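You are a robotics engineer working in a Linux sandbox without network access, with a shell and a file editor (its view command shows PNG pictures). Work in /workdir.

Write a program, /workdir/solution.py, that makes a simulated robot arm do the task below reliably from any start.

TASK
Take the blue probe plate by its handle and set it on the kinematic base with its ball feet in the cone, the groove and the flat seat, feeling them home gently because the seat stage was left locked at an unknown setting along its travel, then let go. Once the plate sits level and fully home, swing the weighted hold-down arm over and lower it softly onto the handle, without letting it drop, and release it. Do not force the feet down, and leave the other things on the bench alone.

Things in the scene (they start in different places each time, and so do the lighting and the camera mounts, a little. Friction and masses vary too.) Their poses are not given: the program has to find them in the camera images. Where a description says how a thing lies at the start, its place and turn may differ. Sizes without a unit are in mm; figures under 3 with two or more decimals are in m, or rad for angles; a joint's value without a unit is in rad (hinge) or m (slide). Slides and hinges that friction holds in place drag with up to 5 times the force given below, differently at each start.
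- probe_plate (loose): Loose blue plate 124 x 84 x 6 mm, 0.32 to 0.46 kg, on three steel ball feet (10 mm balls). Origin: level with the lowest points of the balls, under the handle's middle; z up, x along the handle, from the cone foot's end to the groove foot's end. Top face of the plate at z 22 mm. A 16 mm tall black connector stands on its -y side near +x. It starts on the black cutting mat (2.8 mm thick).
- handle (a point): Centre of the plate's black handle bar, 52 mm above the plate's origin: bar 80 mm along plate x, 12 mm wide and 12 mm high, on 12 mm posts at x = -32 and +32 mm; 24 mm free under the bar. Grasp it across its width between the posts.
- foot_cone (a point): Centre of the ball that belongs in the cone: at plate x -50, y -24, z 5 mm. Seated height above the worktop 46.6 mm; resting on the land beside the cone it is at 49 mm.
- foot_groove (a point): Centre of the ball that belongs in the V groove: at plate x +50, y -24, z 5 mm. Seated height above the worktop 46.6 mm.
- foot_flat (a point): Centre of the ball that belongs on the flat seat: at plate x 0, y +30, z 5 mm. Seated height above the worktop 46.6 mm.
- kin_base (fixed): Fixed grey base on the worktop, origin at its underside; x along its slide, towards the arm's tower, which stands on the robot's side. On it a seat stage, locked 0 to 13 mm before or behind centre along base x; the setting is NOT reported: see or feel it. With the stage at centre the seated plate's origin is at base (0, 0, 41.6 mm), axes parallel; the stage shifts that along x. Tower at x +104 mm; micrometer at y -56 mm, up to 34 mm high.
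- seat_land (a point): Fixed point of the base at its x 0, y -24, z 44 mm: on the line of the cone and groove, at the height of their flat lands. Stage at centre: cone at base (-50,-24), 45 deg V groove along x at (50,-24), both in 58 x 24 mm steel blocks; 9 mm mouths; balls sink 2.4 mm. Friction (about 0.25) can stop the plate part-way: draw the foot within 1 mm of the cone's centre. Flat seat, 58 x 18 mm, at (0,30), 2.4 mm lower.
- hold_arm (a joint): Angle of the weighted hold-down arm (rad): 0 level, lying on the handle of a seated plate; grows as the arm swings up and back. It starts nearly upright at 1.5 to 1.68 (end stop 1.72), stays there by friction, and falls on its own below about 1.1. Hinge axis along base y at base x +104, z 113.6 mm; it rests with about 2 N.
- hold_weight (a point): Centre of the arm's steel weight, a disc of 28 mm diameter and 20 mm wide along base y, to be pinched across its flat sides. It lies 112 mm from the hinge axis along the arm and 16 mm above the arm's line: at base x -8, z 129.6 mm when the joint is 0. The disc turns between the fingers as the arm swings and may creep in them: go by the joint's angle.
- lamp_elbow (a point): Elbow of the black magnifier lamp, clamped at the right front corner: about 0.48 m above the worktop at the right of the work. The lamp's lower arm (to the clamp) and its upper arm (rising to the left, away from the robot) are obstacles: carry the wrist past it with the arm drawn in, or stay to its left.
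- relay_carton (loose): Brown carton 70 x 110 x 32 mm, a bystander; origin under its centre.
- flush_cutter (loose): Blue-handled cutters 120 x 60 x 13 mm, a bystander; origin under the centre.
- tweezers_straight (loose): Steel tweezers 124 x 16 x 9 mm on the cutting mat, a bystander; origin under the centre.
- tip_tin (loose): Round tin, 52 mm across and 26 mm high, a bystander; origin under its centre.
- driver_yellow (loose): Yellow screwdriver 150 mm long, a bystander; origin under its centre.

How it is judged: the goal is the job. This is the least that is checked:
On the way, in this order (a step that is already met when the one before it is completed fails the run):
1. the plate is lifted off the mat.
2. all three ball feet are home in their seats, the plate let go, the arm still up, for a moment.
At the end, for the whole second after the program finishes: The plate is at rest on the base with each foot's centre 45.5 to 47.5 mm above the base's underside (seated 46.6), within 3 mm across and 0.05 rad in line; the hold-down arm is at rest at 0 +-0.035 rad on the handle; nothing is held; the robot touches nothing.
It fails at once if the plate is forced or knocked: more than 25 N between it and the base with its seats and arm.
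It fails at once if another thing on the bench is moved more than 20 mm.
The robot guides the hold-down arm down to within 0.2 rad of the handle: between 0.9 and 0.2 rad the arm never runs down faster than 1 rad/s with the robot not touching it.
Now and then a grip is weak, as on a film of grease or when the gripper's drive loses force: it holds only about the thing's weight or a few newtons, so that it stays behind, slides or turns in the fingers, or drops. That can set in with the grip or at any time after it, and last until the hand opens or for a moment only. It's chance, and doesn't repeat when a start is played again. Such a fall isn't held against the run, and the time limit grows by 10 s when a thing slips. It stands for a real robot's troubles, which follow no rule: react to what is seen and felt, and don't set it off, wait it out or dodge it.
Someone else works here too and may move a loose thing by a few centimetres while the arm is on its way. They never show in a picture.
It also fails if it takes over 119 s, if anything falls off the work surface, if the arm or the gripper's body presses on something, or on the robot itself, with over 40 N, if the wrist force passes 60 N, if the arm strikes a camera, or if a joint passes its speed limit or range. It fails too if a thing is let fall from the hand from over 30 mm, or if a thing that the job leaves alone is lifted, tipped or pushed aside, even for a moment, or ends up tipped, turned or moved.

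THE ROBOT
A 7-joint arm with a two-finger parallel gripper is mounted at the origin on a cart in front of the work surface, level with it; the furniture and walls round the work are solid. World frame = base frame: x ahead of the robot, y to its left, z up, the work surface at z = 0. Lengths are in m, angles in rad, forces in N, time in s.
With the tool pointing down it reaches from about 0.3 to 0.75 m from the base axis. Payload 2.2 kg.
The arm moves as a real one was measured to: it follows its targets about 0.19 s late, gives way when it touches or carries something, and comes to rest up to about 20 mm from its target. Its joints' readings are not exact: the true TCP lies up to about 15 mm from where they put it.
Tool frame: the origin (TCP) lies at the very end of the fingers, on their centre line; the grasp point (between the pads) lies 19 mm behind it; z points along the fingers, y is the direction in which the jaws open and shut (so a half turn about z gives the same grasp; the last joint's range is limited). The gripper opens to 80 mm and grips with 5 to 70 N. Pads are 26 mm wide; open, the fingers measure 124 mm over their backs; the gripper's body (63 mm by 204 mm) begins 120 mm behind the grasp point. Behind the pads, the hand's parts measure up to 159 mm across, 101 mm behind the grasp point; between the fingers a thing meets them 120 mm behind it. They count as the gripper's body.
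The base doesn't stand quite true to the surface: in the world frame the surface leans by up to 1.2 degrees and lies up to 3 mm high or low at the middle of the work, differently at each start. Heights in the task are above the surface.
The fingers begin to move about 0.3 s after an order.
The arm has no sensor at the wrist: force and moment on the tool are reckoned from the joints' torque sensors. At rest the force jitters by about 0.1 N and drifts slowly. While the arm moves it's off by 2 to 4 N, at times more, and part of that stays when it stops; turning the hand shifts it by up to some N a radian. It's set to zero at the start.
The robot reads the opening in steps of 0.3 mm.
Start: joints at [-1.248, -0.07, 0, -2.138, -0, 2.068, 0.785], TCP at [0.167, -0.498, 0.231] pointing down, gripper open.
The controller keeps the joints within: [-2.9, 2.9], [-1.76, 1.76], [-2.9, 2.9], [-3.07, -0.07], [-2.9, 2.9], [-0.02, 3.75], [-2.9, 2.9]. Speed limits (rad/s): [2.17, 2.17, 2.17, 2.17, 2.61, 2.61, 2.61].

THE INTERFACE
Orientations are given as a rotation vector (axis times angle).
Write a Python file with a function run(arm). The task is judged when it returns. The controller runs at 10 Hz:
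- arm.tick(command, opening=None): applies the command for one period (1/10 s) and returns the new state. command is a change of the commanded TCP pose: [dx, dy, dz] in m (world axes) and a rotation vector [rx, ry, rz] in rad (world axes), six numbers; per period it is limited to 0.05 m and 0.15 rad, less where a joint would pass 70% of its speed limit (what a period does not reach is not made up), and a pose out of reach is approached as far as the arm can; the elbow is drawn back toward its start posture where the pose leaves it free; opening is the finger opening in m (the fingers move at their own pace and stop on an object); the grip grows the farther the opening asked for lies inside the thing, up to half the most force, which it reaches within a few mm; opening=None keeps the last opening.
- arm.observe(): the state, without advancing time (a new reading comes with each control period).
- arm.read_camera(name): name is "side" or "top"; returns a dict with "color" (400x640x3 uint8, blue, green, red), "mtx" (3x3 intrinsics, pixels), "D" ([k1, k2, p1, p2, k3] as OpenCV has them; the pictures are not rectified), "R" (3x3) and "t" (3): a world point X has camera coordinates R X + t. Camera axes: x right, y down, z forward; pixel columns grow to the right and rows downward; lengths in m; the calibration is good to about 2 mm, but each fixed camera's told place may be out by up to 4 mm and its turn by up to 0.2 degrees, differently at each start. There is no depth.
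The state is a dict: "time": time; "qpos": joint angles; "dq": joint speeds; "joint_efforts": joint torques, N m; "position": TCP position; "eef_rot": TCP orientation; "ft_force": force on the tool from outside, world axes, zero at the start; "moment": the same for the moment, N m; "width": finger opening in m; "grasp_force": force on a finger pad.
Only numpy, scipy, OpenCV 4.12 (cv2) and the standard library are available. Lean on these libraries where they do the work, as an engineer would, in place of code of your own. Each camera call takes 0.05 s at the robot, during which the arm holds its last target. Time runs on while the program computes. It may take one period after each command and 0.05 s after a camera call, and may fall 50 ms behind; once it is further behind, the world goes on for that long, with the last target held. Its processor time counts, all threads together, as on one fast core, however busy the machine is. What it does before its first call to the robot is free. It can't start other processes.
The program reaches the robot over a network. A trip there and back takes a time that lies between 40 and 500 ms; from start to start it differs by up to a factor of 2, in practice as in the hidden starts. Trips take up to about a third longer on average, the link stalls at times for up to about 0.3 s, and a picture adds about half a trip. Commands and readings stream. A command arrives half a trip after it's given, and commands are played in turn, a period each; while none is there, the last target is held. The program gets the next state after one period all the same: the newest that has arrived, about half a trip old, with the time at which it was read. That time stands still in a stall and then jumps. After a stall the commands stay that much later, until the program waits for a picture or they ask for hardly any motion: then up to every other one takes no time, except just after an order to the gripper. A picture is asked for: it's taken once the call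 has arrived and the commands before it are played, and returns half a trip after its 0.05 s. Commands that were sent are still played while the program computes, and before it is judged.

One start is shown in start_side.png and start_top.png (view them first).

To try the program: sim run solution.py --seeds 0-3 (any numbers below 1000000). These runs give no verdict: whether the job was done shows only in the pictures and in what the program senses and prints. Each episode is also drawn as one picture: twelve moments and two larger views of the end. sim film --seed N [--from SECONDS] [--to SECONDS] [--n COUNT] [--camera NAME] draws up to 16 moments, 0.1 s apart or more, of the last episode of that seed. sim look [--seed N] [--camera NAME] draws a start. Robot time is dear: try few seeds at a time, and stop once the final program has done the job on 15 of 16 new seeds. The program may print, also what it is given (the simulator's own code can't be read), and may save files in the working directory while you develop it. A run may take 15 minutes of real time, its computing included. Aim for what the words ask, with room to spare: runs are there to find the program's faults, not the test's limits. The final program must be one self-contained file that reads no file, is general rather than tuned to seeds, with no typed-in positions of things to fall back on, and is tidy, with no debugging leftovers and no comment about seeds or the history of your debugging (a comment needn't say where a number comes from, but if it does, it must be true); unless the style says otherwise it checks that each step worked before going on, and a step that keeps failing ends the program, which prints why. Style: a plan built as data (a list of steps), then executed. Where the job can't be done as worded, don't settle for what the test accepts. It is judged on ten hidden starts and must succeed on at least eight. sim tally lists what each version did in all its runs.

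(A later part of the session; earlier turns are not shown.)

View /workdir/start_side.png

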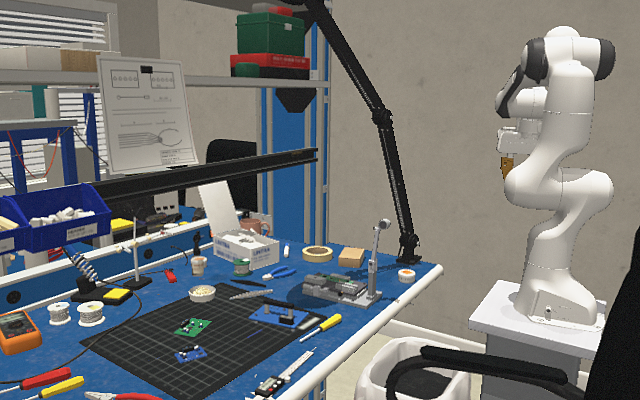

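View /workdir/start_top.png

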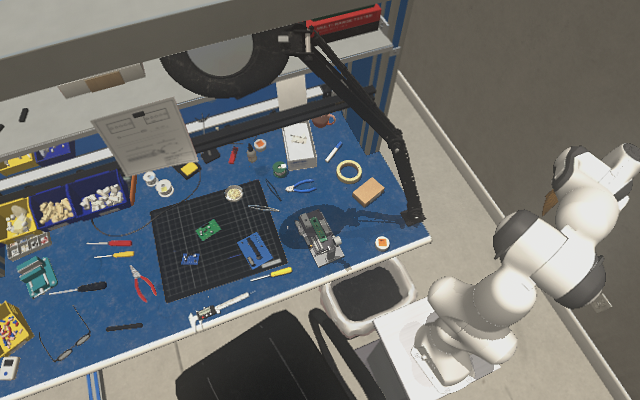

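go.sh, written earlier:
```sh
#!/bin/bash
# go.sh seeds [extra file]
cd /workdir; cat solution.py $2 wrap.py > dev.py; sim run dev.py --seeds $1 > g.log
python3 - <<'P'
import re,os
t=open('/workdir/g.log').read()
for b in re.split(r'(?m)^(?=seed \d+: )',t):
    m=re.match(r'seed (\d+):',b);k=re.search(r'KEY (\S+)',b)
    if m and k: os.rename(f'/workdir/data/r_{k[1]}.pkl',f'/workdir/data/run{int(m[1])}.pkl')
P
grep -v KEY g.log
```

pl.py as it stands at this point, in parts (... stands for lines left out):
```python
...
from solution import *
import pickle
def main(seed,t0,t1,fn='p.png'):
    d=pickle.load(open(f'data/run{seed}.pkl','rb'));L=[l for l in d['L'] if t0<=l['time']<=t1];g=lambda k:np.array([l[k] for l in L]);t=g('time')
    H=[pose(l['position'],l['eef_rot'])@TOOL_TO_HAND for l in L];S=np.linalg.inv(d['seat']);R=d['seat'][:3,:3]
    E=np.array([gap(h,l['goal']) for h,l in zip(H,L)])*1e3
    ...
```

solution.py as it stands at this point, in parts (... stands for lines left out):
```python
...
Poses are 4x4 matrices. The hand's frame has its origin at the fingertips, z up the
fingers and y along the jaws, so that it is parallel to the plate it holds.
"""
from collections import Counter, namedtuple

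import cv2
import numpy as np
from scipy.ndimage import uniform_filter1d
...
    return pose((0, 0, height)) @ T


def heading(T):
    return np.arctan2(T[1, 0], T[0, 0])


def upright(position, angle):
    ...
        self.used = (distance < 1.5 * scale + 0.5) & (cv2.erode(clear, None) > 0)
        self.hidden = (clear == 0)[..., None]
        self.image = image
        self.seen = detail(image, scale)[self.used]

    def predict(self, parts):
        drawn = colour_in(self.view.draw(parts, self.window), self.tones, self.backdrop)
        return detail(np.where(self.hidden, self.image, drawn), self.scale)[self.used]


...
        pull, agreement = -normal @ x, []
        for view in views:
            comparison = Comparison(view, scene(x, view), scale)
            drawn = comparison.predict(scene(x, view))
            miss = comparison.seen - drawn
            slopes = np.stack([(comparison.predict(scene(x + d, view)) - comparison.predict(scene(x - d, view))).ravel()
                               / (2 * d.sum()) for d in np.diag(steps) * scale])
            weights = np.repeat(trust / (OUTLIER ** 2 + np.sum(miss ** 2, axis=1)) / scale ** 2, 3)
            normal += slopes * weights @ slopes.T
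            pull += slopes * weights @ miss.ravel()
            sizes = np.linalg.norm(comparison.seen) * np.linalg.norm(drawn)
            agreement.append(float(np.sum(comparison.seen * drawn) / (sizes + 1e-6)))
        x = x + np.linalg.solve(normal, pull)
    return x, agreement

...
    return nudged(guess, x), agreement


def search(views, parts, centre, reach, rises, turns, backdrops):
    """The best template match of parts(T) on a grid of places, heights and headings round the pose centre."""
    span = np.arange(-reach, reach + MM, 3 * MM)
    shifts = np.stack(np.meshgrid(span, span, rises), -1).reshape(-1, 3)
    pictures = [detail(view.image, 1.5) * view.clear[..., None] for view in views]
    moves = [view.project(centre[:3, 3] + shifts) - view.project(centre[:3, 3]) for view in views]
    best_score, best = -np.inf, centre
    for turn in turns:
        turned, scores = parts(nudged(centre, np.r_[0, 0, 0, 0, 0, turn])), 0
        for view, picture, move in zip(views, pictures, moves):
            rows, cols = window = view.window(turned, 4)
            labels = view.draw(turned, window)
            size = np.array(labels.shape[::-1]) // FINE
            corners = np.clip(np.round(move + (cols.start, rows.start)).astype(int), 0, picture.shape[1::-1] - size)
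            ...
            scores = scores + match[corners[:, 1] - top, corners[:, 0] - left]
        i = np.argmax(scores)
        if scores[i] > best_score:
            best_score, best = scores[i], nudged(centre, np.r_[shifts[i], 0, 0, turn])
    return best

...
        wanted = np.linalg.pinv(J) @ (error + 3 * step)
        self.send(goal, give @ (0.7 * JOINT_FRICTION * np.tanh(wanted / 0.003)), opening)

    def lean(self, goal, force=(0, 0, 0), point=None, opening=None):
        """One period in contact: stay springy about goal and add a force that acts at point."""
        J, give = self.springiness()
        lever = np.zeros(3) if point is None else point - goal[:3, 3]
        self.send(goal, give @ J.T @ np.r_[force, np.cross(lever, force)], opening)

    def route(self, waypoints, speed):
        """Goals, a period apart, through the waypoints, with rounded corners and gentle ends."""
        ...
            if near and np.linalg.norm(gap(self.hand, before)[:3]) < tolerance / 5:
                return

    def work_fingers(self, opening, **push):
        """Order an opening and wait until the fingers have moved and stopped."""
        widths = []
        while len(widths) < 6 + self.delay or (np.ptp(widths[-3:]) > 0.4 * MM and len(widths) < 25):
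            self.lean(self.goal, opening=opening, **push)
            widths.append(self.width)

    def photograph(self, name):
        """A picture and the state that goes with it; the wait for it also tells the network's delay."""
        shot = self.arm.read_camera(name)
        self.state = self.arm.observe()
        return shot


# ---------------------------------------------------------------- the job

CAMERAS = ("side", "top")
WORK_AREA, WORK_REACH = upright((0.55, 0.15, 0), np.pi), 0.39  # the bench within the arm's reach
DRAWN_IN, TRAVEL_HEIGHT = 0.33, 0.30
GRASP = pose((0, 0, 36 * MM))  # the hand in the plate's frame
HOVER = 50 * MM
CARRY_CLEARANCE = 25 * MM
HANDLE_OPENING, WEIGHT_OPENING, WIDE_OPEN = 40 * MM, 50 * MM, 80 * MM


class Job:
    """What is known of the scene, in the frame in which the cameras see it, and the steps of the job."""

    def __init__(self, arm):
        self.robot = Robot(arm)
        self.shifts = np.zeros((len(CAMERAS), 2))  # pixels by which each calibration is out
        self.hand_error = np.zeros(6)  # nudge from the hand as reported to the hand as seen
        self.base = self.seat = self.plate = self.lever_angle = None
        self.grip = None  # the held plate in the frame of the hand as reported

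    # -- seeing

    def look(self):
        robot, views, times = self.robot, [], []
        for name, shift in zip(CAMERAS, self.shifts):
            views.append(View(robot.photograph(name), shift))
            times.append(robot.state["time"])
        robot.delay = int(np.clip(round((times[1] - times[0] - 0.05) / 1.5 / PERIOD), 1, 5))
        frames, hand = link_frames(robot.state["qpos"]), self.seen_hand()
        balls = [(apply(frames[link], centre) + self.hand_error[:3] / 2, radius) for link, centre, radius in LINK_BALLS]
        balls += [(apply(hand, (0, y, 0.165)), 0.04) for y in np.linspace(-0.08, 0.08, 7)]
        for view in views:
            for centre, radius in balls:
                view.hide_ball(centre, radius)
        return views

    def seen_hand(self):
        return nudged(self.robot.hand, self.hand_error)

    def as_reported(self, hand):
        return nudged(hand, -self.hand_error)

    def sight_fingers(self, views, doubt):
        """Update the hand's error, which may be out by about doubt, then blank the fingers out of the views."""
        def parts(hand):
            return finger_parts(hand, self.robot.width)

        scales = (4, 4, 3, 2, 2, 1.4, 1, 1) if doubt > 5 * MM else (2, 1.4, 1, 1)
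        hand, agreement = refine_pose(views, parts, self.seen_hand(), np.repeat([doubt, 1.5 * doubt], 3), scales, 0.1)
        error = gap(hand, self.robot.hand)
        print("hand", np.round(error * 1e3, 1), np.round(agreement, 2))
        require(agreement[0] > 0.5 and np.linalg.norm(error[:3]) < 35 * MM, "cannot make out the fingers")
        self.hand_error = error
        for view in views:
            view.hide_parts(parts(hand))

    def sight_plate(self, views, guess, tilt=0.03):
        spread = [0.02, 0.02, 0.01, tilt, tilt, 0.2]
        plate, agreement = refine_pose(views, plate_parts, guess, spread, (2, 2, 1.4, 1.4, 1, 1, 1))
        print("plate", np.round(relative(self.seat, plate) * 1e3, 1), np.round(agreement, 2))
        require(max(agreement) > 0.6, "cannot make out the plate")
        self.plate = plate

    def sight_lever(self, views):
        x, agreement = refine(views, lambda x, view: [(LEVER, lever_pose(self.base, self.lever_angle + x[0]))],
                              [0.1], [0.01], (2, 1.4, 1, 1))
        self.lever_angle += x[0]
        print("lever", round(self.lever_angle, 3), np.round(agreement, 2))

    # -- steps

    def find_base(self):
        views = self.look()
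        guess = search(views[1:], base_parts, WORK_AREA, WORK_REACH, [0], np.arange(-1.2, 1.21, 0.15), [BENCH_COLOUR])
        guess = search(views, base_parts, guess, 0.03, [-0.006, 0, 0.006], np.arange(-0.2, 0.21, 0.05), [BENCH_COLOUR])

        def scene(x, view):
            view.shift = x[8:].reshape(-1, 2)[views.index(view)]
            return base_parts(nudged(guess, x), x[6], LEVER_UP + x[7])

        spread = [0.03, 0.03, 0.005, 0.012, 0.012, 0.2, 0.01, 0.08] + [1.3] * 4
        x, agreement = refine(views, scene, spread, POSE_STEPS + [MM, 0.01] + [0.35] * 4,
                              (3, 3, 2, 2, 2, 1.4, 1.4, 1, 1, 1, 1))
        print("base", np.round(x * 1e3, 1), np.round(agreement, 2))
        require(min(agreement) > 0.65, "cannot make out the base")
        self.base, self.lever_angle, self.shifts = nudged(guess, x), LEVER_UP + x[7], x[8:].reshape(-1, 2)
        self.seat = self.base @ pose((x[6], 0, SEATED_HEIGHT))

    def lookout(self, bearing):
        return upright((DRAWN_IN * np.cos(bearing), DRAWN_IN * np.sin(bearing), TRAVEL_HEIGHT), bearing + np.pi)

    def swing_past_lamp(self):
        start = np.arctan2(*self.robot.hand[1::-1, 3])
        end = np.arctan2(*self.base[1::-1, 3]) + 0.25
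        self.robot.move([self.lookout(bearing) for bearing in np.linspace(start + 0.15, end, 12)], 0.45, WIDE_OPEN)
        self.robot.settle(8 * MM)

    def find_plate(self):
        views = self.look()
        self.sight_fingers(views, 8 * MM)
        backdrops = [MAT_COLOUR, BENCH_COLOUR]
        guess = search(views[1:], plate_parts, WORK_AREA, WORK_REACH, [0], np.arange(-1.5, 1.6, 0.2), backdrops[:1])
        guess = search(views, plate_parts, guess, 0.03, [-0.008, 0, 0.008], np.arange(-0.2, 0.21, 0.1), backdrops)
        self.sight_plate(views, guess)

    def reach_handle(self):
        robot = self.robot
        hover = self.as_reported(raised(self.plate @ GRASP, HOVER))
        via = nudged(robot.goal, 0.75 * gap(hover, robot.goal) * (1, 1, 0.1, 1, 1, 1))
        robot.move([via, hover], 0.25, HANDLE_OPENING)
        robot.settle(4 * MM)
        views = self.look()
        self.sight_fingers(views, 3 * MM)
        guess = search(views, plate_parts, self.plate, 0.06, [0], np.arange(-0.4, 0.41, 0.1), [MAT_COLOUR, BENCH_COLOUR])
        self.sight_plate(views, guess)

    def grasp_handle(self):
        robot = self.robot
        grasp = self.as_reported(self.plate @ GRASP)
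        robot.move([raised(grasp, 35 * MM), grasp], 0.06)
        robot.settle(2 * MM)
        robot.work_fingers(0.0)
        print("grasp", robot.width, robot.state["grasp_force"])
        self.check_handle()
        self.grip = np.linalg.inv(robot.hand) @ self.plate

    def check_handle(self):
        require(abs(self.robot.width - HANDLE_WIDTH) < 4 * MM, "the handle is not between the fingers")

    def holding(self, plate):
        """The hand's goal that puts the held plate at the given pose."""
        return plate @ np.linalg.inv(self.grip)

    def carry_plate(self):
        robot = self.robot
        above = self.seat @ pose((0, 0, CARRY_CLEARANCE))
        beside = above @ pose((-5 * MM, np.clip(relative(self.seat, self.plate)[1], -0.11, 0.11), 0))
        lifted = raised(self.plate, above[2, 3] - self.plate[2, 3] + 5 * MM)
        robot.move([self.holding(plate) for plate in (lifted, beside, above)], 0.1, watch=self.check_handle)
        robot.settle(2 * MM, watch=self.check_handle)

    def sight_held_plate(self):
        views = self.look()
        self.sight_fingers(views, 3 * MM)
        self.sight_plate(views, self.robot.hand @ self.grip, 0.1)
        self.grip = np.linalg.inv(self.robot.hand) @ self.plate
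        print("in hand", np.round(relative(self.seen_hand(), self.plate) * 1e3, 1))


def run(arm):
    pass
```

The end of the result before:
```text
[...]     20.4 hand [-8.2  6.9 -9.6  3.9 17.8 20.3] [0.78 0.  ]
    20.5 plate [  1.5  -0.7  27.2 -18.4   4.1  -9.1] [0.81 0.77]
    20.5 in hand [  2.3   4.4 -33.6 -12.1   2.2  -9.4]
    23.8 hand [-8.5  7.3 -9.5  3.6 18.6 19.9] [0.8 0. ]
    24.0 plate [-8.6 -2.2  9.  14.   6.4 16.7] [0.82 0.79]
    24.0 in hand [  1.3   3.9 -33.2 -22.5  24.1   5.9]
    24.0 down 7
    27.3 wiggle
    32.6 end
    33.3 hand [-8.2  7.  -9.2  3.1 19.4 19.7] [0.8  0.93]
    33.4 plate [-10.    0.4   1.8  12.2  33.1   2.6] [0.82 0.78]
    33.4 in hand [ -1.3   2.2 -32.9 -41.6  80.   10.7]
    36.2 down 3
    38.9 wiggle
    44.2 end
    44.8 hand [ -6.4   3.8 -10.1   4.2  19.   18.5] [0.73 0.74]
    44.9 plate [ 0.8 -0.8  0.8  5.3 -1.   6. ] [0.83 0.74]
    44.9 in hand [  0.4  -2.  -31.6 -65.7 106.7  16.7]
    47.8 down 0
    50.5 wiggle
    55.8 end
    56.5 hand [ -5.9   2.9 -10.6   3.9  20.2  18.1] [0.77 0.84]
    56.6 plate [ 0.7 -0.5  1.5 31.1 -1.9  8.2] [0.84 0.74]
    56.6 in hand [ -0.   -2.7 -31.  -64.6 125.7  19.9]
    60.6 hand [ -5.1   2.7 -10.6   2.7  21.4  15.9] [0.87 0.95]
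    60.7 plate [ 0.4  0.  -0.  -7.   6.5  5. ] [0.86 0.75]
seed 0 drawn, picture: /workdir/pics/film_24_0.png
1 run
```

```bash
cd /workdir; python3 pl.py 0 20 61; cat > sh.py <<'E'
import sys,pickle,cv2,numpy as np
from solution import *
def main(seed,idx,k=5):
    d=pickle.load(open(f'data/run{seed}.pkl','rb'));P=d['P'];ims=[]
    for i in idx:
        col=[]
        for n,p,s,*_ in P[2*i:2*i+2]:
            v=View(p,0);u=v.project(s['position']-(0,0,.02))[0].astype(int);im=cv2.copyMakeBorder(p['color'],99,99,99,99,0)[u[1]+99-45:u[1]+99+45,u[0]+99-48:u[0]+99+48]
            im=cv2.resize(im,None,fx=k,fy=k,interpolation=cv2.INTER_CUBIC);cv2.putText(im,'%.1f'%s['time'],(5,20),0,.7,(0,255,255),2);col.append(im)
        ims.append(np.vstack(col))
    ims+=[ims[0]*0]*(-len(ims)%4)
    cv2.imwrite('v.png',np.vstack([np.hstack(ims[i:i+4]) for i in range(0,len(ims),4)]))
if __name__=='__main__':main(int(sys.argv[1]),[int(a) for a in sys.argv[2:]])
E
python3 sh.py 0 1 2 3 4 5 6 7 8
```

View /workdir/p.png

View /workdir/v.png

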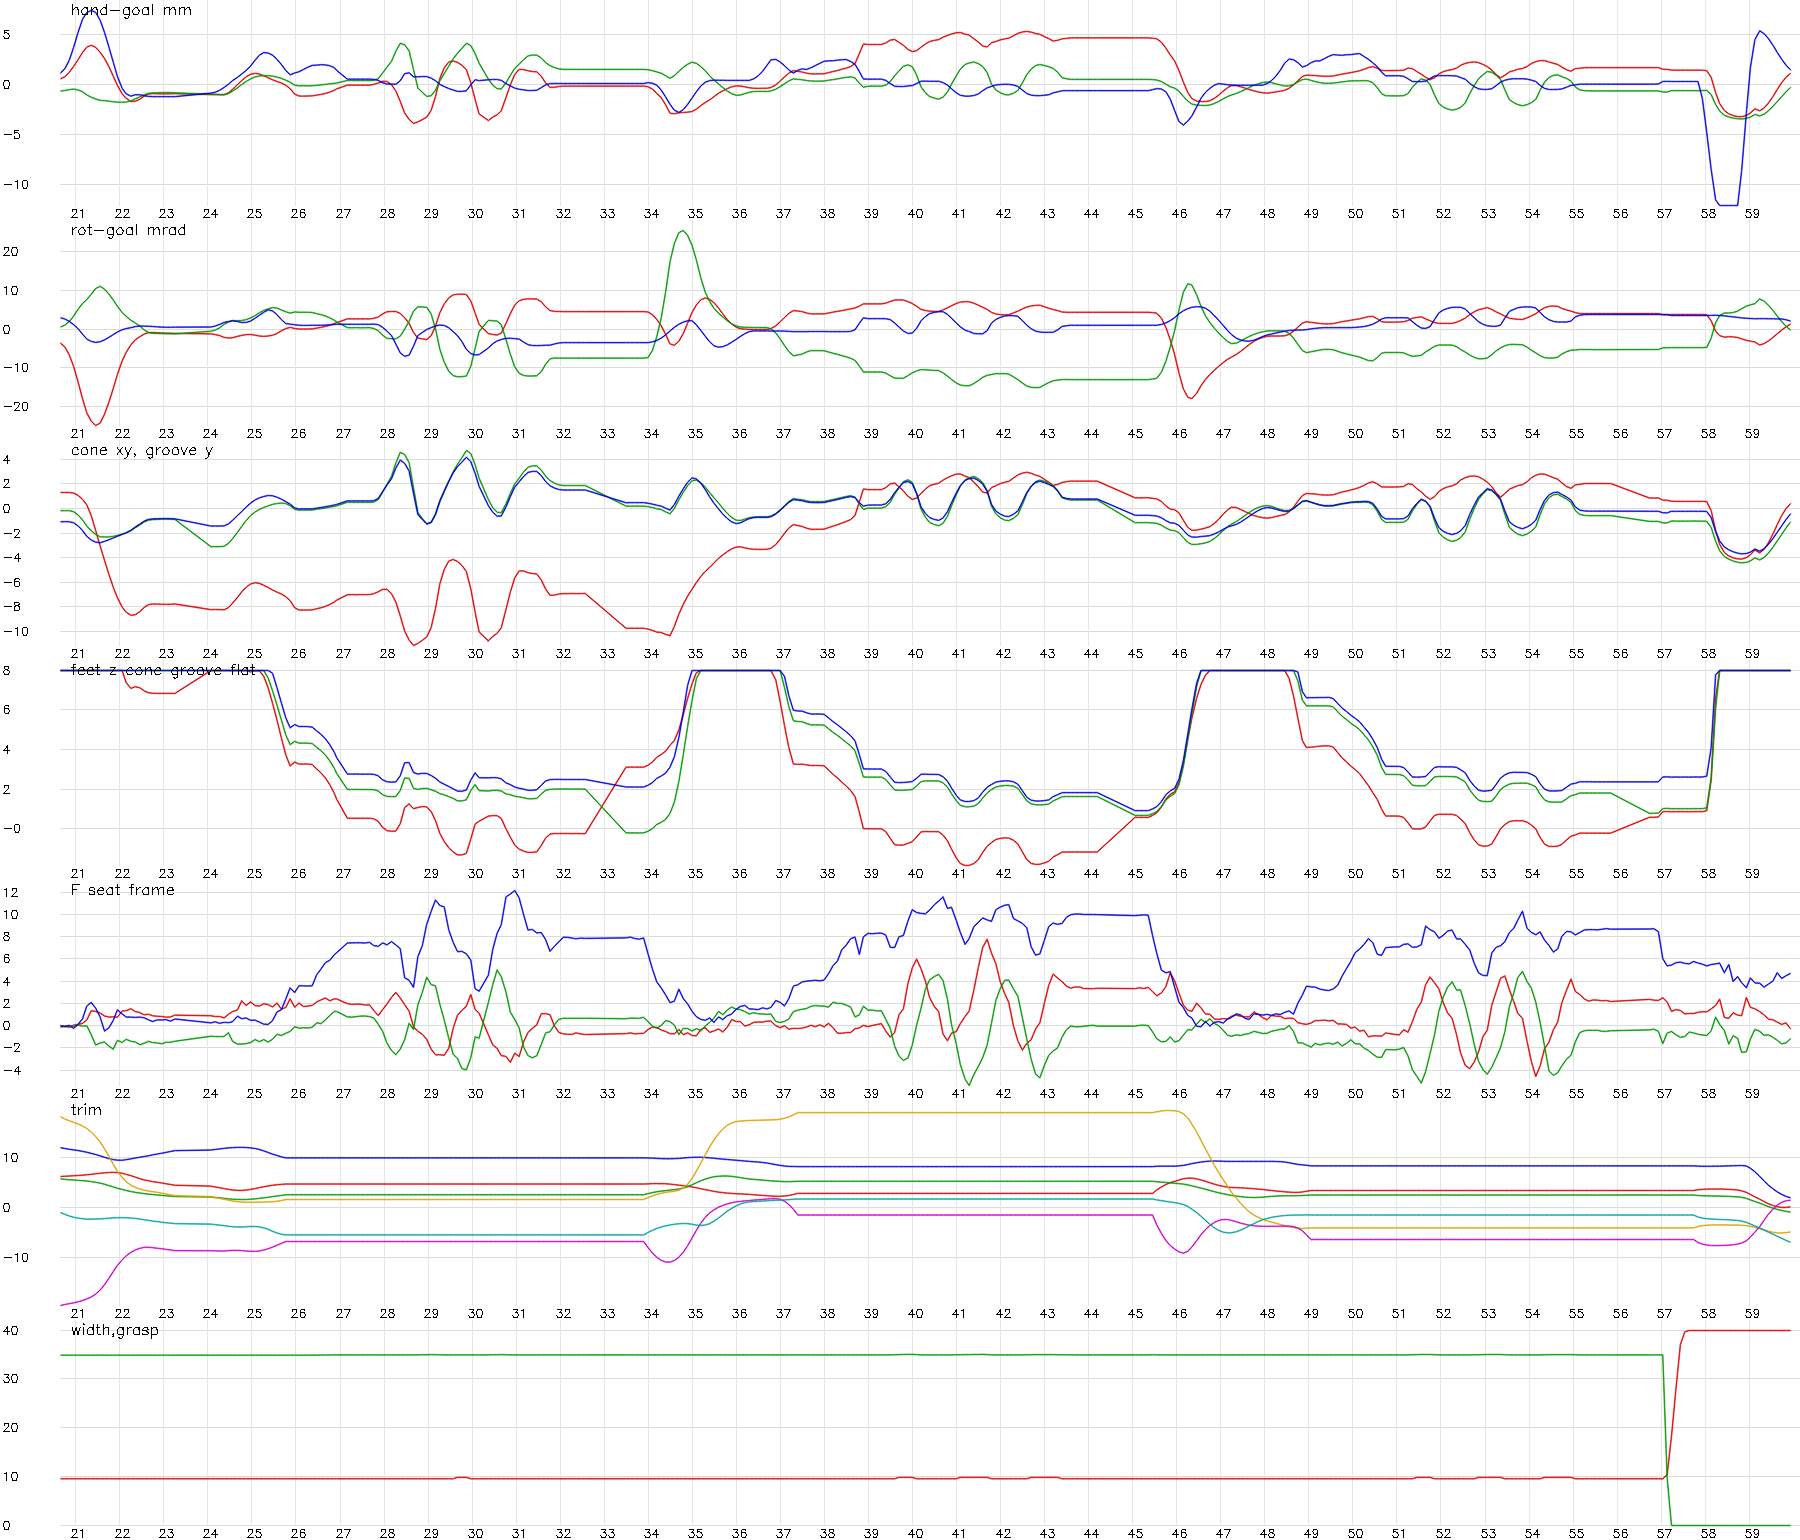

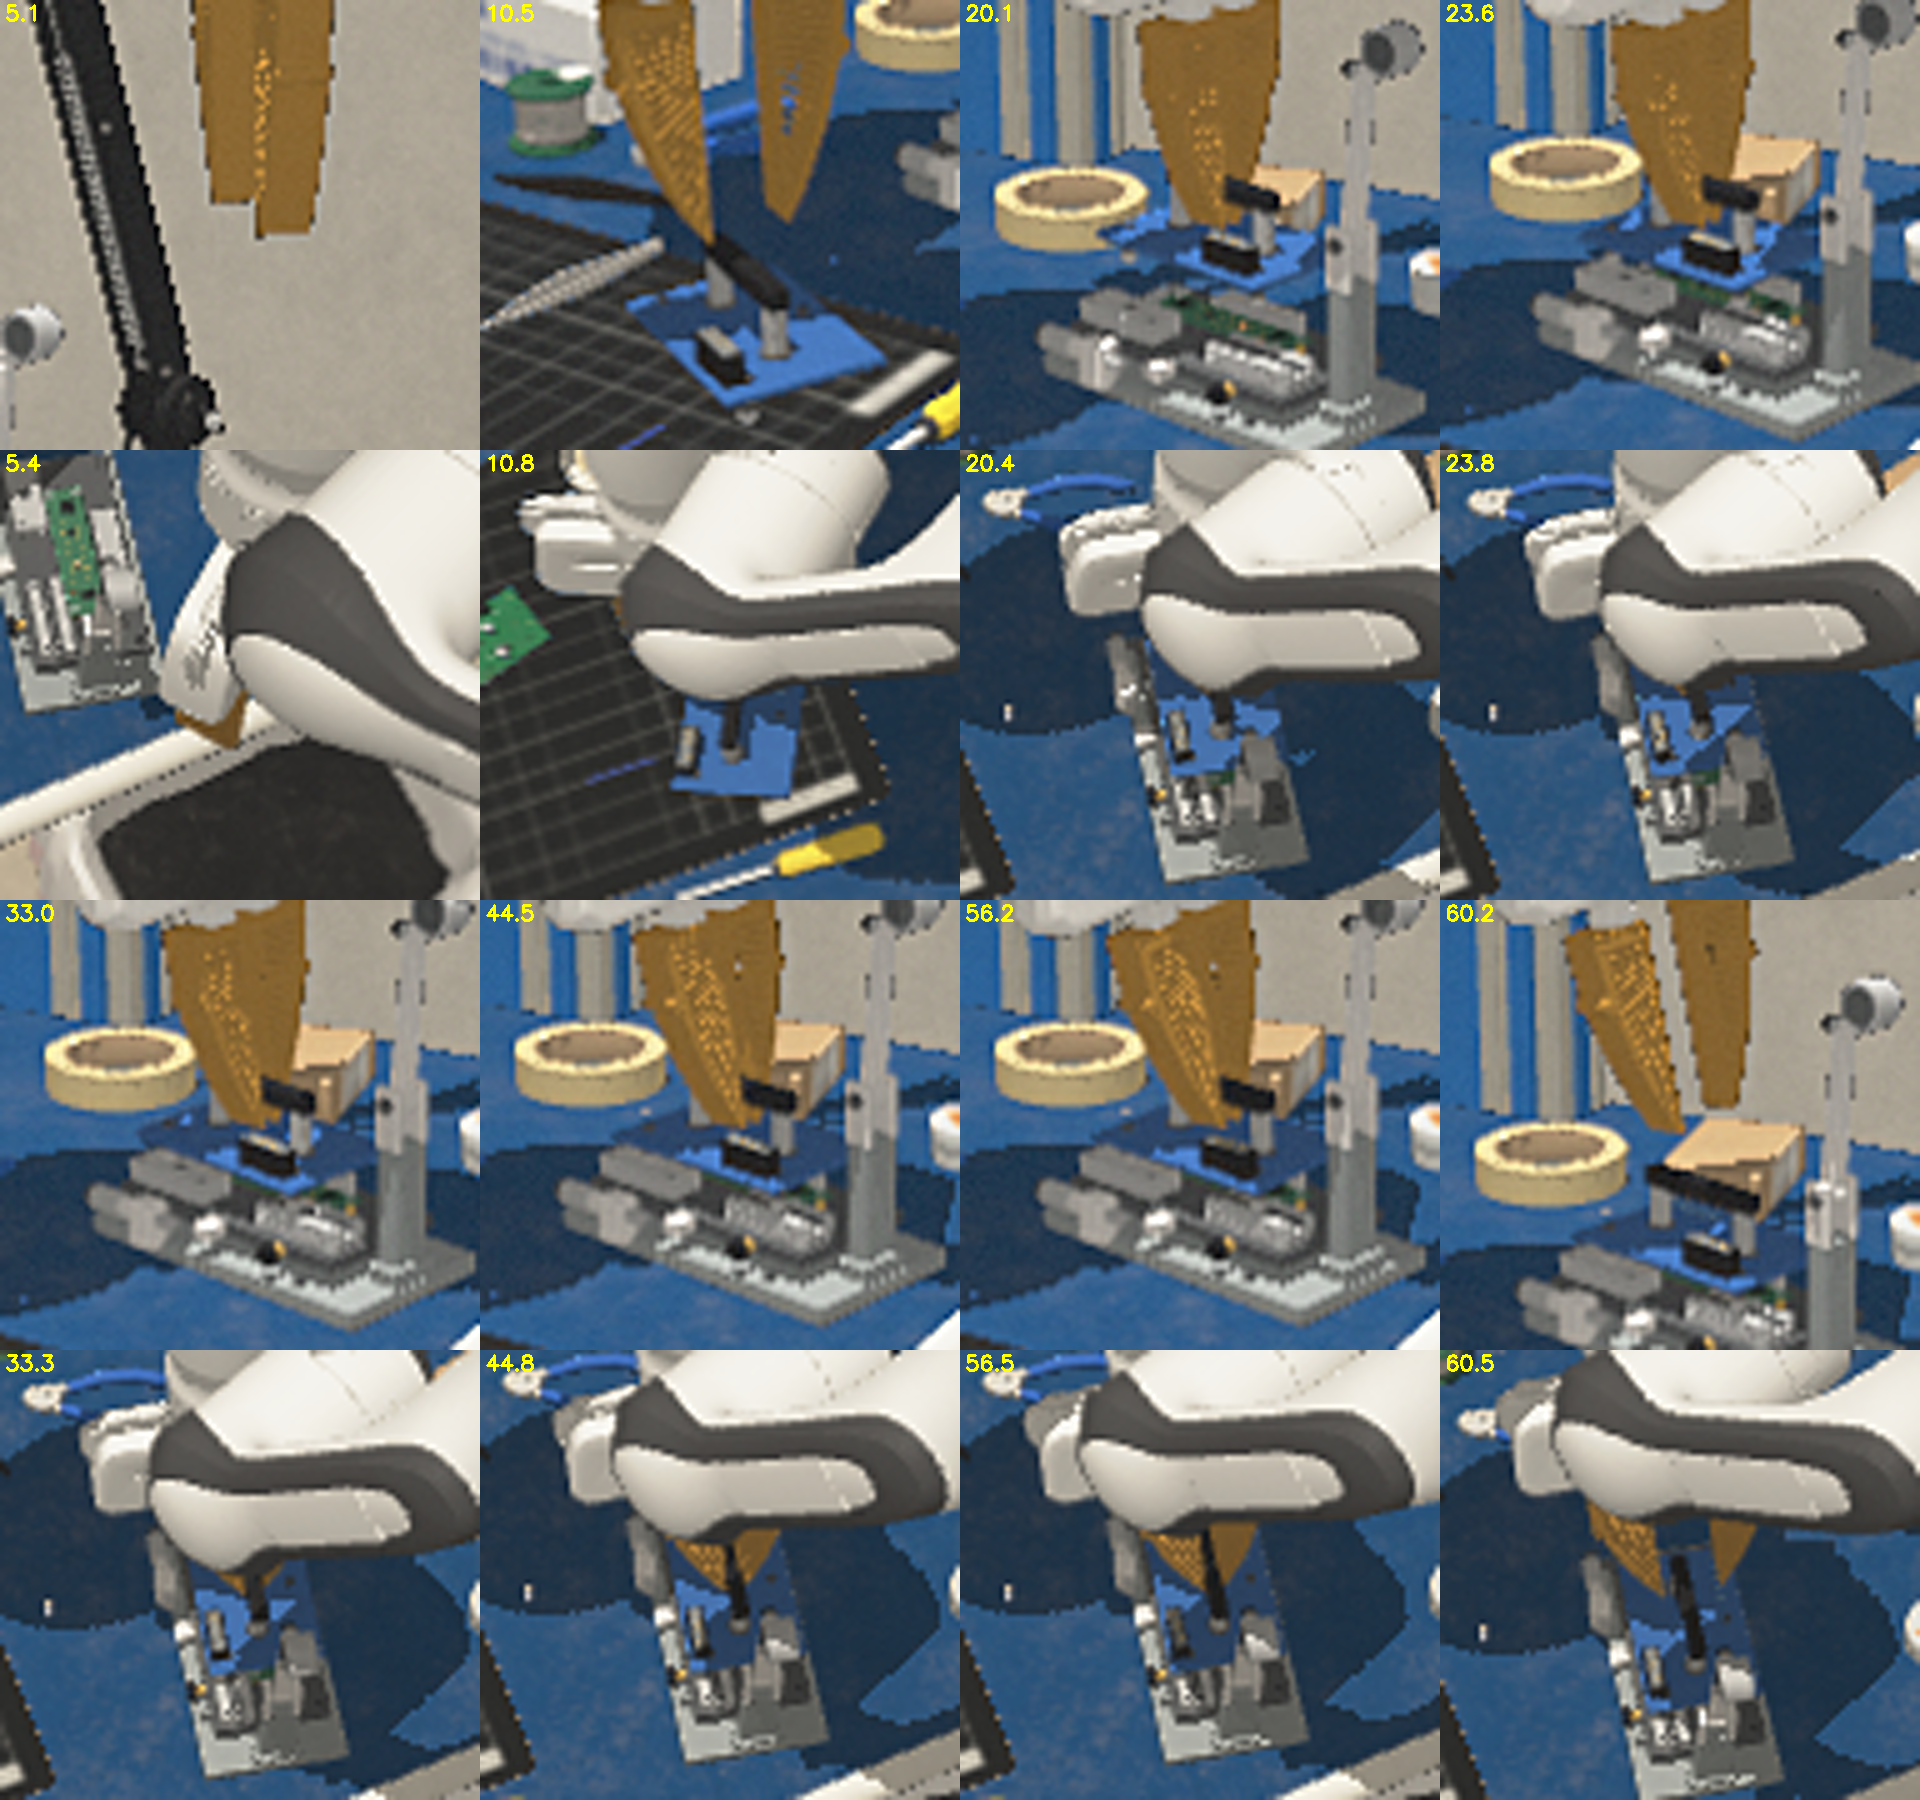

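```bash
cd /workdir; python3 - <<'E'
s=open('solution.py').read()
s=s[:s.index('# ---------------------------------------------------------------- the job')]
s=s.replace('''def search(views, parts, centre, reach, rises, turns, backdrops):
    """The best template match of parts(T) on a grid of places, heights and headings round the pose centre."""''','''def turns(yaw, step, rolls=(0,), pitches=(0,)):
    """Rotation vectors for a search: headings within yaw of a thing's own, each with the given tilts."""
    count = 2 * round(yaw / step) + 1
    return Rotation.from_euler("xyz", list(product(rolls, pitches, np.linspace(-yaw, yaw, count)))).as_rotvec()


def search(views, parts, centre, reach, rises, rotations, backdrops):
    """The best template match of parts(T) on a grid of places, heights and rotations round the pose centre."""''')
s=s.replace('''    for turn in turns:
        turned, scores = parts(nudged(centre, np.r_[0, 0, 0, 0, 0, turn])), 0''','''    for rotation in rotations:
        turned, scores = centre @ pose(turn=rotation), 0''')
s=s.replace('''view.window(turned, 4)
            labels = view.draw(turned, window)''','''view.window(parts(turned), 4)
            labels = view.draw(parts(turned), window)''')
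s=s.replace("nudged(centre, np.r_[shifts[i], 0, 0, turn])","pose(shifts[i]) @ turned")
s=s.replace("from collections import Counter, namedtuple\n","from collections import Counter, namedtuple\nfrom itertools import product\n")
s=s.replace('''    def lean(self, goal, force=(0, 0, 0), point=None, opening=None):
        """One period in contact: stay springy about goal and add a force that acts at point."""
        J, give = self.springiness()
        lever = np.zeros(3) if point is None else point - goal[:3, 3]
        self.send(goal, give @ J.T @ np.r_[force, np.cross(lever, force)], opening)
''','''    def lean(self, force=(0, 0, 0), twist=0.0, opening=None):
        """One period in contact: stay springy about the goal, adding a force and a moment about the vertical."""
        J, give = self.springiness()
        self.send(self.goal, give @ J.T @ np.r_[force, 0, 0, twist], opening)
''')
s=s.replace("def work_fingers(self, opening, **push):","def work_fingers(self, opening, force=(0, 0, 0)):").replace("self.lean(self.goal, opening=opening, **push)","self.lean(force, opening=opening)")
s=s.replace(''' go with it; the wait''',''' goes with it; the wait''').replace('"""A picture and the state that goes with it; the wait for it also tells the network\'s delay."""','"""Take a picture, and bring the state up to date with it."""')
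s+='''# ---------------------------------------------------------------- the job

CAMERAS = ("side", "top")
WORK_AREA, WORK_REACH = upright((0.55, 0.15, 0), np.pi), 0.39  # the bench as far as the arm reaches
DRAWN_IN, TRAVEL_HEIGHT = 0.33, 0.30  # radius and height at which the hand passes the lamp
HANDLE_GRASP = pose((0, 0, 36 * MM))  # the hand in the plate's frame
WEIGHT_GRASP = 17 * MM  # fingertips below the weight's centre
HOVER = 50 * MM
CARRY_CLEARANCE = 25 * MM
HANDLE_OPENING, WIDE_OPEN = 40 * MM, 80 * MM
LANDING_OFFSET = 2 * MM  # the plate lands this far towards the tower and is drawn back into the cone
PRESS, DRAW = 6.0, 6.0  # N


class Job:
    """What is known of the scene, in the frame in which the cameras see it, and the steps of the job."""

    def __init__(self, arm):
        self.robot = Robot(arm)
        self.shifts = np.zeros((len(CAMERAS), 2))  # pixels by which each calibration is out
        self.hand_error = np.zeros(6)  # nudge from the hand as reported to the hand as seen
        self.base = self.seat = self.plate = self.lever_angle = None
        self.grip = None  # the held plate in the frame of the hand as reported

    # -- seeing

    def seen_hand(self):
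        return nudged(self.robot.hand, self.hand_error)

    def as_reported(self, hand):
        return nudged(hand, -self.hand_error)

    def photograph(self):
        """Both views, with the robot's links blanked out."""
        robot, views, times = self.robot, [], []
        for name, shift in zip(CAMERAS, self.shifts):
            views.append(View(robot.photograph(name), shift))
            times.append(robot.state["time"])
        trip = (times[1] - times[0] - 0.05) / 1.5
        robot.delay = int(np.clip(round(trip / PERIOD), 1, 5))
        frames, hand = link_frames(robot.state["qpos"]), self.seen_hand()
        balls = [(apply(frames[link], centre) + self.hand_error[:3] / 2, radius) for link, centre, radius in LINK_BALLS]
        balls += [(apply(hand, (0, y, 0.165)), 0.04) for y in np.linspace(-0.08, 0.08, 7)]
        for view, (centre, radius) in product(views, balls):
            view.hide_ball(centre, radius)
        return views

    def look(self, doubt=3 * MM):
        """Both views without links or fingers. Updates the hand's error, which may be out by about doubt."""
        def parts(hand):
            return finger_parts(hand, self.robot.width)

        views = self.photograph()
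        scales = (4, 4, 3, 2, 2, 1.4, 1, 1) if doubt > 5 * MM else (2, 1.4, 1, 1)
        hand, agreement = refine_pose(views, parts, self.seen_hand(), np.repeat([doubt, 1.5 * doubt], 3), scales, 0.1)
        error = gap(hand, self.robot.hand)
        print("hand", np.round(error * 1e3, 1), np.round(agreement, 2))
        require(agreement[0] > 0.5 and np.linalg.norm(error[:3]) < 35 * MM, "cannot make out the fingers")
        self.hand_error = error
        for view in views:
            view.hide_parts(parts(hand))
        return views

    def sight_plate(self, views, guess, tilt=0.03):
        spread = [0.02, 0.02, 0.01, tilt, tilt, 0.2]
        plate, agreement = refine_pose(views, plate_parts, guess, spread, (2, 2, 1.4, 1.4, 1, 1, 1))
        print("plate", np.round(relative(self.seat, plate) * 1e3, 1), np.round(agreement, 2))
        require(max(agreement) > 0.65, "cannot make out the plate")
        self.plate = plate

    def sight_held_plate(self):
        """Measure how the plate lies in the hand; returns how far it has slid since the last time."""
        views, expected = self.look(), self.robot.hand @ self.grip
        guess = search(views, plate_parts, expected, 9 * MM, np.arange(-15, 7, 3) * MM,
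                       turns(0, 1, pitches=(-0.2, -0.1, 0, 0.1, 0.2)), [BENCH_COLOUR])
        self.sight_plate(views, guess, 0.1)
        self.grip = np.linalg.inv(self.robot.hand) @ self.plate
        print("in hand", np.round(relative(self.seen_hand(), self.plate) * 1e3, 1))
        return np.linalg.norm(gap(self.plate @ HANDLE_GRASP, expected @ HANDLE_GRASP)[:3])

    def sight_lever(self, views, angles):
        def parts(angle):
            return [(LEVER, lever_pose(self.base, angle))]

        guess = max(angles, key=lambda angle: Comparison(views[0], parts(angle), 1.5).agreement)
        x, agreement = refine(views, lambda x, view: parts(guess + x[0]), [0.1], [0.01], (2, 1.4, 1, 1))
        print("lever", round(guess + x[0], 3), np.round(agreement, 2))
        require(max(agreement) > 0.4, "cannot make out the hold-down arm")
        self.lever_angle = guess + x[0]

    # -- checks

    def check_holding(self, width):
        require(-5 * MM < self.robot.width - width < 3 * MM, "nothing of the right width is between the fingers")

    def check_handle(self):
        self.check_holding(HANDLE_WIDTH)

    def check_seated(self):
        cone, groove, _ = apply(np.linalg.inv(self.seat) @ self.plate, FEET) - FEET
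        miss = max(np.linalg.norm(cone[:2]), abs(groove[1]))
        height = relative(self.seat, self.plate)[2]
        print("feet", np.round(np.r_[cone, groove, _] * 1e3, 1))
        require(miss < 2.2 * MM and abs(height) < 2 * MM,
                f"the plate is not home: {miss / MM:.1f} mm aside, {height / MM:.1f} mm high")

    def collision_watch(self):
        """A check that fails once the force on the hand has grown well beyond what it is now."""
        start = self.robot.force
        return lambda: require(np.linalg.norm(self.robot.force - start) < 12, "the hand ran into something")

    # -- finding and fetching the plate

    def find_base(self):
        views = self.photograph()
        guess = search(views[1:], base_parts, WORK_AREA, WORK_REACH, [0], turns(1.2, 0.15), [BENCH_COLOUR])
        guess = search(views, base_parts, guess, 0.03, [-0.006, 0, 0.006], turns(0.2, 0.05), [BENCH_COLOUR])

        def scene(x, view):
            view.shift = x[8:].reshape(-1, 2)[views.index(view)]
            return base_parts(nudged(guess, x), x[6], LEVER_UP + x[7])

        # x: the base's pose, the stage's travel, the hold-down arm's angle, and the cameras' shifts
        spread = [0.03, 0.03, 0.005, 0.012, 0.012, 0.2, 0.01, 0.08] + [1.3] * 4
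        x, agreement = refine(views, scene, spread, POSE_STEPS + [MM, 0.01] + [0.35] * 4,
                              (3, 3, 2, 2, 2, 1.4, 1.4, 1, 1, 1, 1))
        print("base", np.round(x * 1e3, 1), np.round(agreement, 2))
        require(min(agreement) > 0.65, "cannot make out the base")
        self.base, self.lever_angle, self.shifts = nudged(guess, x), LEVER_UP + x[7], x[8:].reshape(-1, 2)
        self.seat = self.base @ pose((x[6], 0, SEATED_HEIGHT))

    def drawn_in(self, bearing, twist=0.0):
        return upright((DRAWN_IN * np.cos(bearing), DRAWN_IN * np.sin(bearing), TRAVEL_HEIGHT), bearing + np.pi + twist)

    def lookout(self):
        """A pose left of the lamp in which both cameras see the fingers and the bench."""
        return self.drawn_in(bearing(self.base) + 0.3, -0.9)

    def swing_past_lamp(self):
        arc = np.linspace(bearing(self.robot.hand) + 0.15, bearing(self.base), 12)
        self.robot.move([self.drawn_in(angle) for angle in arc] + [self.lookout()], 0.45, WIDE_OPEN)
        self.robot.settle(8 * MM)

    def find_plate(self):
        views = self.look(doubt=8 * MM)
        guess = search(views[1:], plate_parts, WORK_AREA, WORK_REACH, [0], turns(1.6, 0.2), [MAT_COLOUR])
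        guess = search(views, plate_parts, guess, 0.03, [-0.008, 0, 0.008], turns(0.2, 0.1), [MAT_COLOUR, BENCH_COLOUR])
        self.sight_plate(views, guess)

    def go_over_plate(self):
        robot = self.robot
        hover = self.as_reported(self.plate @ raised(HANDLE_GRASP, HOVER))
        past_weight = nudged(robot.goal, 0.75 * gap(hover, robot.goal) * (1, 1, 0.1, 1, 1, 1))
        robot.move([past_weight, hover], 0.25, HANDLE_OPENING)
        robot.settle(4 * MM)

    def aim_at_handle(self):
        """Look again from close by, until the plate is found lying under the hand."""
        for _ in range(3):
            views = self.look()
            guess = search(views, plate_parts, self.plate, 0.07, [0], turns(0.5, 0.1), [MAT_COLOUR, BENCH_COLOUR])
            self.sight_plate(views, guess)
            hover = self.as_reported(self.plate @ raised(HANDLE_GRASP, HOVER))
            if np.linalg.norm(gap(hover, self.robot.goal) * POSE_SCALE) < 20 * MM:
                return
            self.robot.move([hover], 0.12, HANDLE_OPENING)
            self.robot.settle(4 * MM)
        raise StepFailed("the plate keeps moving")

    def grasp_handle(self):
        robot, watch = self.robot, self.collision_watch()
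        path = [self.as_reported(self.plate @ raised(HANDLE_GRASP, height)) for height in (35 * MM, 0)]
        robot.move(path, 0.06, HANDLE_OPENING, watch)
        robot.settle(2 * MM, watch=watch)
        robot.work_fingers(0.0)
        print("grasp", robot.width, robot.state["grasp_force"])
        self.check_handle()
        self.grip = np.linalg.inv(robot.hand) @ self.plate

    def holding(self, plate):
        """The hand's goal that puts the held plate at the given pose."""
        return plate @ np.linalg.inv(self.grip)

    def carry_plate(self):
        """Lift, then come in from the side of the base so as to keep clear of its tower."""
        robot = self.robot
        above = self.seat @ pose((0, 0, CARRY_CLEARANCE))
        beside = above @ pose((-5 * MM, np.clip(relative(self.seat, self.plate)[1], -0.11, 0.11), 0))
        lifted = raised(self.plate, above[2, 3] + 10 * MM - apply(self.plate, FEET)[:, 2].min())
        robot.move([self.holding(plate) for plate in (lifted, beside, above)], 0.1, watch=self.check_handle)
        robot.settle(2 * MM, watch=self.check_handle)

    # -- seating the plate

    def landing(self, height):
        return self.holding(self.seat @ pose((LANDING_OFFSET, 0, height)))

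    def align_plate(self):
        for height in (9 * MM, 7 * MM):
            self.sight_held_plate()
            self.robot.move([self.landing(height)], 0.03, watch=self.check_handle)
            self.robot.settle(1 * MM, watch=self.check_handle)

    def push(self, along, across, down, twist=0.0):
        self.robot.lean(self.seat[:3, :3] @ (along, across, -down), twist)
        self.check_handle()

    def feel_home(self):
        """Land lightly, draw the cone foot against its cone, and shake the groove foot into its groove.

        A draw away from the tower loads the cone foot, so that it drops in and cannot climb out beyond.
        """
        robot = self.robot
        robot.move([self.landing(1.5 * MM)], 0.008, watch=self.check_handle)
        print("press")
        for share in np.r_[np.linspace(0, 1, 8), np.ones(4)]:
            self.push(0, 0, share * PRESS)
        print("draw")
        for i, share in enumerate(np.r_[np.linspace(0, 1, 10), np.ones(14)]):
            self.push(-share * DRAW, 2 * np.sin(i * np.pi / 4), PRESS)
        print("shake")
        for i, share in enumerate(np.linspace(1, 0, 24)):
            self.push(-2, -1.5, PRESS, 0.8 * share * np.sin(i * np.pi / 4))
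        for _ in range(4):
            self.push(-1.5, 0, PRESS / 2)
        slid = self.sight_held_plate()
        print("slid", slid)
        require(slid < 5 * MM, "the handle slid in the fingers")
        self.check_seated()

    def release_plate(self):
        robot = self.robot
        robot.work_fingers(HANDLE_OPENING, self.seat[:3, :3] @ (-1, 0, -1))
        robot.move([self.as_reported(self.plate @ raised(HANDLE_GRASP, HOVER))], 0.08)
        robot.work_fingers(WIDE_OPEN)

    def inspect_plate(self):
        views = self.look()
        self.sight_plate(views, self.plate)
        self.check_seated()
        self.sight_lever(views, np.arange(1.1, 1.75, 0.08))

    # -- lowering the hold-down arm

    def at_weight(self, angle):
        """The hand's pose, as seen, for pinching the weight with the arm at the given angle."""
        centre = apply(lever_pose(np.eye(4), angle), WEIGHT)
        return self.base @ pose(centre - (0, 0, WEIGHT_GRASP))

    def grasp_weight(self):
        """Come up to the weight with the open fingers on either side of the arm, and pinch it."""
        robot, watch = self.robot, self.collision_watch()
        pinch = self.at_weight(self.lever_angle)
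        robot.move([self.as_reported(pinch @ pose((-45 * MM, 0, 0)))], 0.12, WIDE_OPEN, watch)
        robot.settle(4 * MM, watch=watch)
        self.look()
        robot.move([self.as_reported(pinch)], 0.08, 50 * MM, watch)
        robot.settle(1.5 * MM, watch=watch)
        robot.work_fingers(WEIGHT_WIDTH - 4 * MM)
        print("grasp", robot.width, robot.state["grasp_force"])
        self.check_holding(WEIGHT_WIDTH)

    def swing_lever(self, end, speed):
        robot, start, collision = self.robot, self.at_weight(self.lever_angle), self.collision_watch()

        def watch():
            collision()
            self.check_holding(WEIGHT_WIDTH)

        arc = [pose(gap(self.at_weight(angle), start)[:3]) @ robot.goal for angle in np.linspace(self.lever_angle, end, 15)]
        robot.move(arc[1:], speed, watch=watch)
        self.lever_angle = end

    def lower_lever(self):
        self.swing_lever(0.2, 0.05)

    def rest_lever(self):
        """Lower the last of the way by the arm's angle as seen, until it lies on the handle."""
        for _ in range(3):
            self.swing_lever(0.0, 0.015)
            for _ in range(6):
                self.robot.lean((0, 0, -2))
            self.sight_lever(self.look(), np.arange(0, 0.4, 0.05))
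            if self.lever_angle < 0.03:
                return
        raise StepFailed("the hold-down arm does not reach the handle")

    def release_lever(self):
        robot = self.robot
        robot.work_fingers(60 * MM)
        robot.move([raised(robot.goal, HOVER)], 0.1)
        robot.settle(6 * MM)

    def inspect_result(self):
        views = self.look()
        self.sight_lever(views, np.arange(0, 1.75, 0.08))
        require(abs(self.lever_angle) < 0.06, f"the hold-down arm stands at {self.lever_angle:.2f} rad")
        self.sight_plate(views, self.plate)
        self.check_seated()


def run(arm):
    j = Job(arm)
    for f in (j.find_base, j.swing_past_lamp, j.find_plate, j.go_over_plate, j.aim_at_handle, j.grasp_handle, j.carry_plate, j.align_plate, j.feel_home, j.release_plate, j.inspect_plate, j.grasp_weight, j.lower_lever, j.rest_lever, j.release_lever, j.inspect_result):
        print('--', f.__name__)
        f()
'''
s=s.replace('''def heading(T):
    return np.arctan2(T[1, 0], T[0, 0])
''','''def bearing(T):
    """The direction in which T lies from the robot's base axis."""
    return np.arctan2(T[1, 3], T[0, 3])
''')
s=s.replace('''        self.seen = detail(image, scale)[self.used]
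''','''        self.seen = detail(image, scale)[self.used]
        drawn = self.predict(parts)
        self.miss = self.seen - drawn
        self.agreement = float(np.sum(self.seen * drawn) / (np.linalg.norm(self.seen) * np.linalg.norm(drawn) + 1e-6))
''')
s=s.replace('''            drawn = comparison.predict(scene(x, view))
            miss = comparison.seen - drawn
''','''            miss = comparison.miss
''').replace('''            sizes = np.linalg.norm(comparison.seen) * np.linalg.norm(drawn)
            agreement.append(float(np.sum(comparison.seen * drawn) / (sizes + 1e-6)))
''','''            agreement.append(comparison.agreement)
''')
open('solution.py','w').write(s)
E
./go.sh 1-2
```

```text
seed 1: stopped at 32.78 s: the program stopped with an error, or used up its computing time (32.78 s, 2.38 s of it while the program computed)
  peaks (forces smoothed over 0.04 s; joint_speed as a share of its limit): {'wrist_N': 4.31, 'joint_speed': 0.5}
  printed:
    Traceback (most recent call last):
      File "/workdir/dev.py", line 783, in run
        try: _run(g)
             ~~~~^^^
      File "/workdir/dev.py", line 761, in run
        f()
        ~^^
      File "/workdir/dev.py", line 684, in feel_home
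        self.check_seated()
        ~~~~~~~~~~~~~~~~~^^
      File "/workdir/dev.py", line 559, in check_seated
        require(miss < 2.2 * MM and abs(height) < 2 * MM,
        ~~~~~~~^^^^^^^^^^^^^^^^^^^^^^^^^^^^^^^^^^^^^^^^^^
      File "/workdir/dev.py", line 29, in require
        raise StepFailed(complaint)
    program.StepFailed: the plate is not home: 5.7 mm aside, 0.7 mm high
    0.0 -- find_base
    1.6 base [   5.6    2.5   -4.7   -0.4   16.5   21.5   -4.4  -15.9 1811.1 -918.3  946.6  680.1] [0.77 0.85]
    1.6 -- swing_past_lamp
    5.4 -- find_plate
    6.2 hand [-10.    7.   -0.8   3.4  15.6   4.4] [0.77 0.79]
    6.7 plate [ -32.1 -139.   -38.4   14.    -4.4 -117. ] [0.87 0.87]
    6.7 -- go_over_plate
    10.0 -- aim_at_handle
    10.7 hand [-11.2   7.4  -3.5   2.6  18.    7. ] [0.89 0.  ]
    10.9 plate [ -32.  -138.8  -38.5   11.4   -8.2 -118.7] [0.89 0.86]
    10.9 -- grasp_handle
    13.8 grasp 0.00957 34.9954417347908
    13.8 -- carry_plate
    17.9 -- align_plate
    18.5 hand [-9.7  8.9 -4.   1.7 19.3  8.7] [0.87 0.  ]
    18.7 plate [-1.1  1.3 24.6 -5.6 -0.3  6.1] [0.88 0.91]
    18.7 in hand [  1.8   2.6 -35.5  -7.7   0.9  -0.4]
    22.3 hand [-10.1   9.6  -3.4   1.   20.6  10.4] [0.88 0.  ]
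    22.4 plate [1.9 0.1 9.5 9.4 3.4 1.1] [0.85 0.9 ]
    22.4 in hand [  1.3   3.9 -35.7   2.9   4.3  -2.4]
    24.3 -- feel_home
    25.4 press
    26.6 draw
    29.0 shake
    32.5 hand [-10.5  10.1  -3.1   0.2  21.7  11.8] [0.88 0.  ]
    32.7 plate [-6.4  0.2  0.7 -3.5 20.7 26.7] [0.87 0.95]
    32.7 in hand [  0.9   4.3 -35.6   3.8   8.7  14.6]
    32.7 slid 0.0005542235649447755
    32.7 feet [-5.6 -1.1  1.8 -5.7  1.6 -0.2 -7.1  0.2  0.6]
seed 2: ran (68.31 s, 3.03 s of it while the program computed)
  peaks (forces smoothed over 0.04 s; joint_speed as a share of its limit): {'wrist_N': 8.05, 'joint_speed': 0.5}; upsets: ['probe_plate was moved 19 mm at 9.4 s']
  printed:
    0.0 -- find_base
    1.8 base [  3.    0.6   2.2  14.2  -8.3  -4.1   2.   34.9 312.4 854.5 357.5 362.6] [0.86 0.81]
    1.8 -- swing_past_lamp
    5.6 -- find_plate
    6.6 hand [-5.6  1.9 -2.9  4.  14.   0.8] [0.72 0.81]
    7.1 plate [  58.  -165.3  -39.1   11.8   -8.8 -349. ] [0.88 0.88]
    7.1 -- go_over_plate
    10.6 -- aim_at_handle
    11.6 hand [-5.1  4.6 -5.   2.5 16.   2.2] [0.79 1.  ]
    11.8 plate [  38.4 -160.   -38.8    1.5    9.1 -335.7] [0.85 0.91]
    13.8 hand [-4.2  6.2 -5.5  0.8 18.6  3.1] [0.85 1.  ]
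    14.0 plate [  38.8 -160.   -38.9    5.4    3.9 -338.3] [0.86 0.89]
    14.0 -- grasp_handle
    17.8 grasp 0.00841 35.00099301338196
    17.8 -- carry_plate
    23.2 -- align_plate
    24.2 hand [-5.3  6.  -6.1  1.  18.7  3.1] [0.79 0.  ]
    24.4 plate [ -1.1   3.4  26.6 -12.   32.4  24. ] [0.71 0.71]
    24.4 in hand [  0.5   4.6 -36.9  -2.2  23.9  24.4]
    28.4 hand [-4.7  7.5 -6.2  0.6 19.   2.8] [0.81 0.98]
    28.5 plate [-1.9 -0.7  9.4 -3.4 53.1  4.7] [0.81 0.69]
    28.5 in hand [ -2.4   5.5 -35.3  -7.9  77.2  28.4]
    31.5 -- feel_home
    32.6 press
    33.8 draw
    36.2 shake
    39.9 hand [-3.8  6.5 -6.2  0.7 19.2  1.8] [0.74 0.2 ]
    40.1 plate [-0.6  0.4  0.5 -6.   6.4  7.5] [0.82 0.68]
    40.1 in hand [ -1.6   4.9 -35.  -10.   81.2  36.6]
    40.1 slid 0.0005534325223536258
    40.1 feet [-0.4  0.   1.  -0.4  0.8  0.4 -0.8  0.4  0.3]
    40.1 -- release_plate
    43.8 -- inspect_plate
    44.8 hand [-3.   5.2 -5.9  0.6 20.9  4.7] [0.79 0.59]
    44.9 plate [ 0.1  0.3  0.3 -4.   4.7 11.7] [0.86 0.71]
    44.9 feet [ 0.4 -0.2  0.7  0.4  1.   0.2 -0.3  0.4  0.2]
    44.9 lever 1.626 [0.9  0.88]
    44.9 -- grasp_weight
    48.5 hand [-3.3  3.4 -5.   1.4 20.   5.9] [0.76 0.72]
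    52.7 grasp 0.0174 35.00365890562534
    52.7 -- lower_lever
    56.4 -- rest_lever
    60.0 hand [-2.5  5.  -6.4  1.6 20.1  5.1] [0.71 0.  ]
    60.0 lever 0.039 [0.91 0.91]
    62.2 hand [-2.8  5.6 -6.7  1.8 20.1  4.6] [0.72 0.  ]
    62.3 lever 0.002 [0.9  0.92]
    62.3 -- release_lever
    65.8 -- inspect_result
    66.8 hand [-3.   5.1 -7.5  2.7 20.6  4.5] [0.78 0.86]
    66.8 lever -0.003 [0.85 0.9 ]
    66.9 plate [-0.7  1.4 -0.1 -2.2  0.   6.1] [0.81 0.68]
    66.9 feet [-0.5  1.2 -0.  -0.5  1.8 -0.  -0.9  1.5 -0.1]
seed 1 drawn, picture: /workdir/pics/film_26_1.png
seed 2 drawn, picture: /workdir/pics/film_26_2.png
2 run
```

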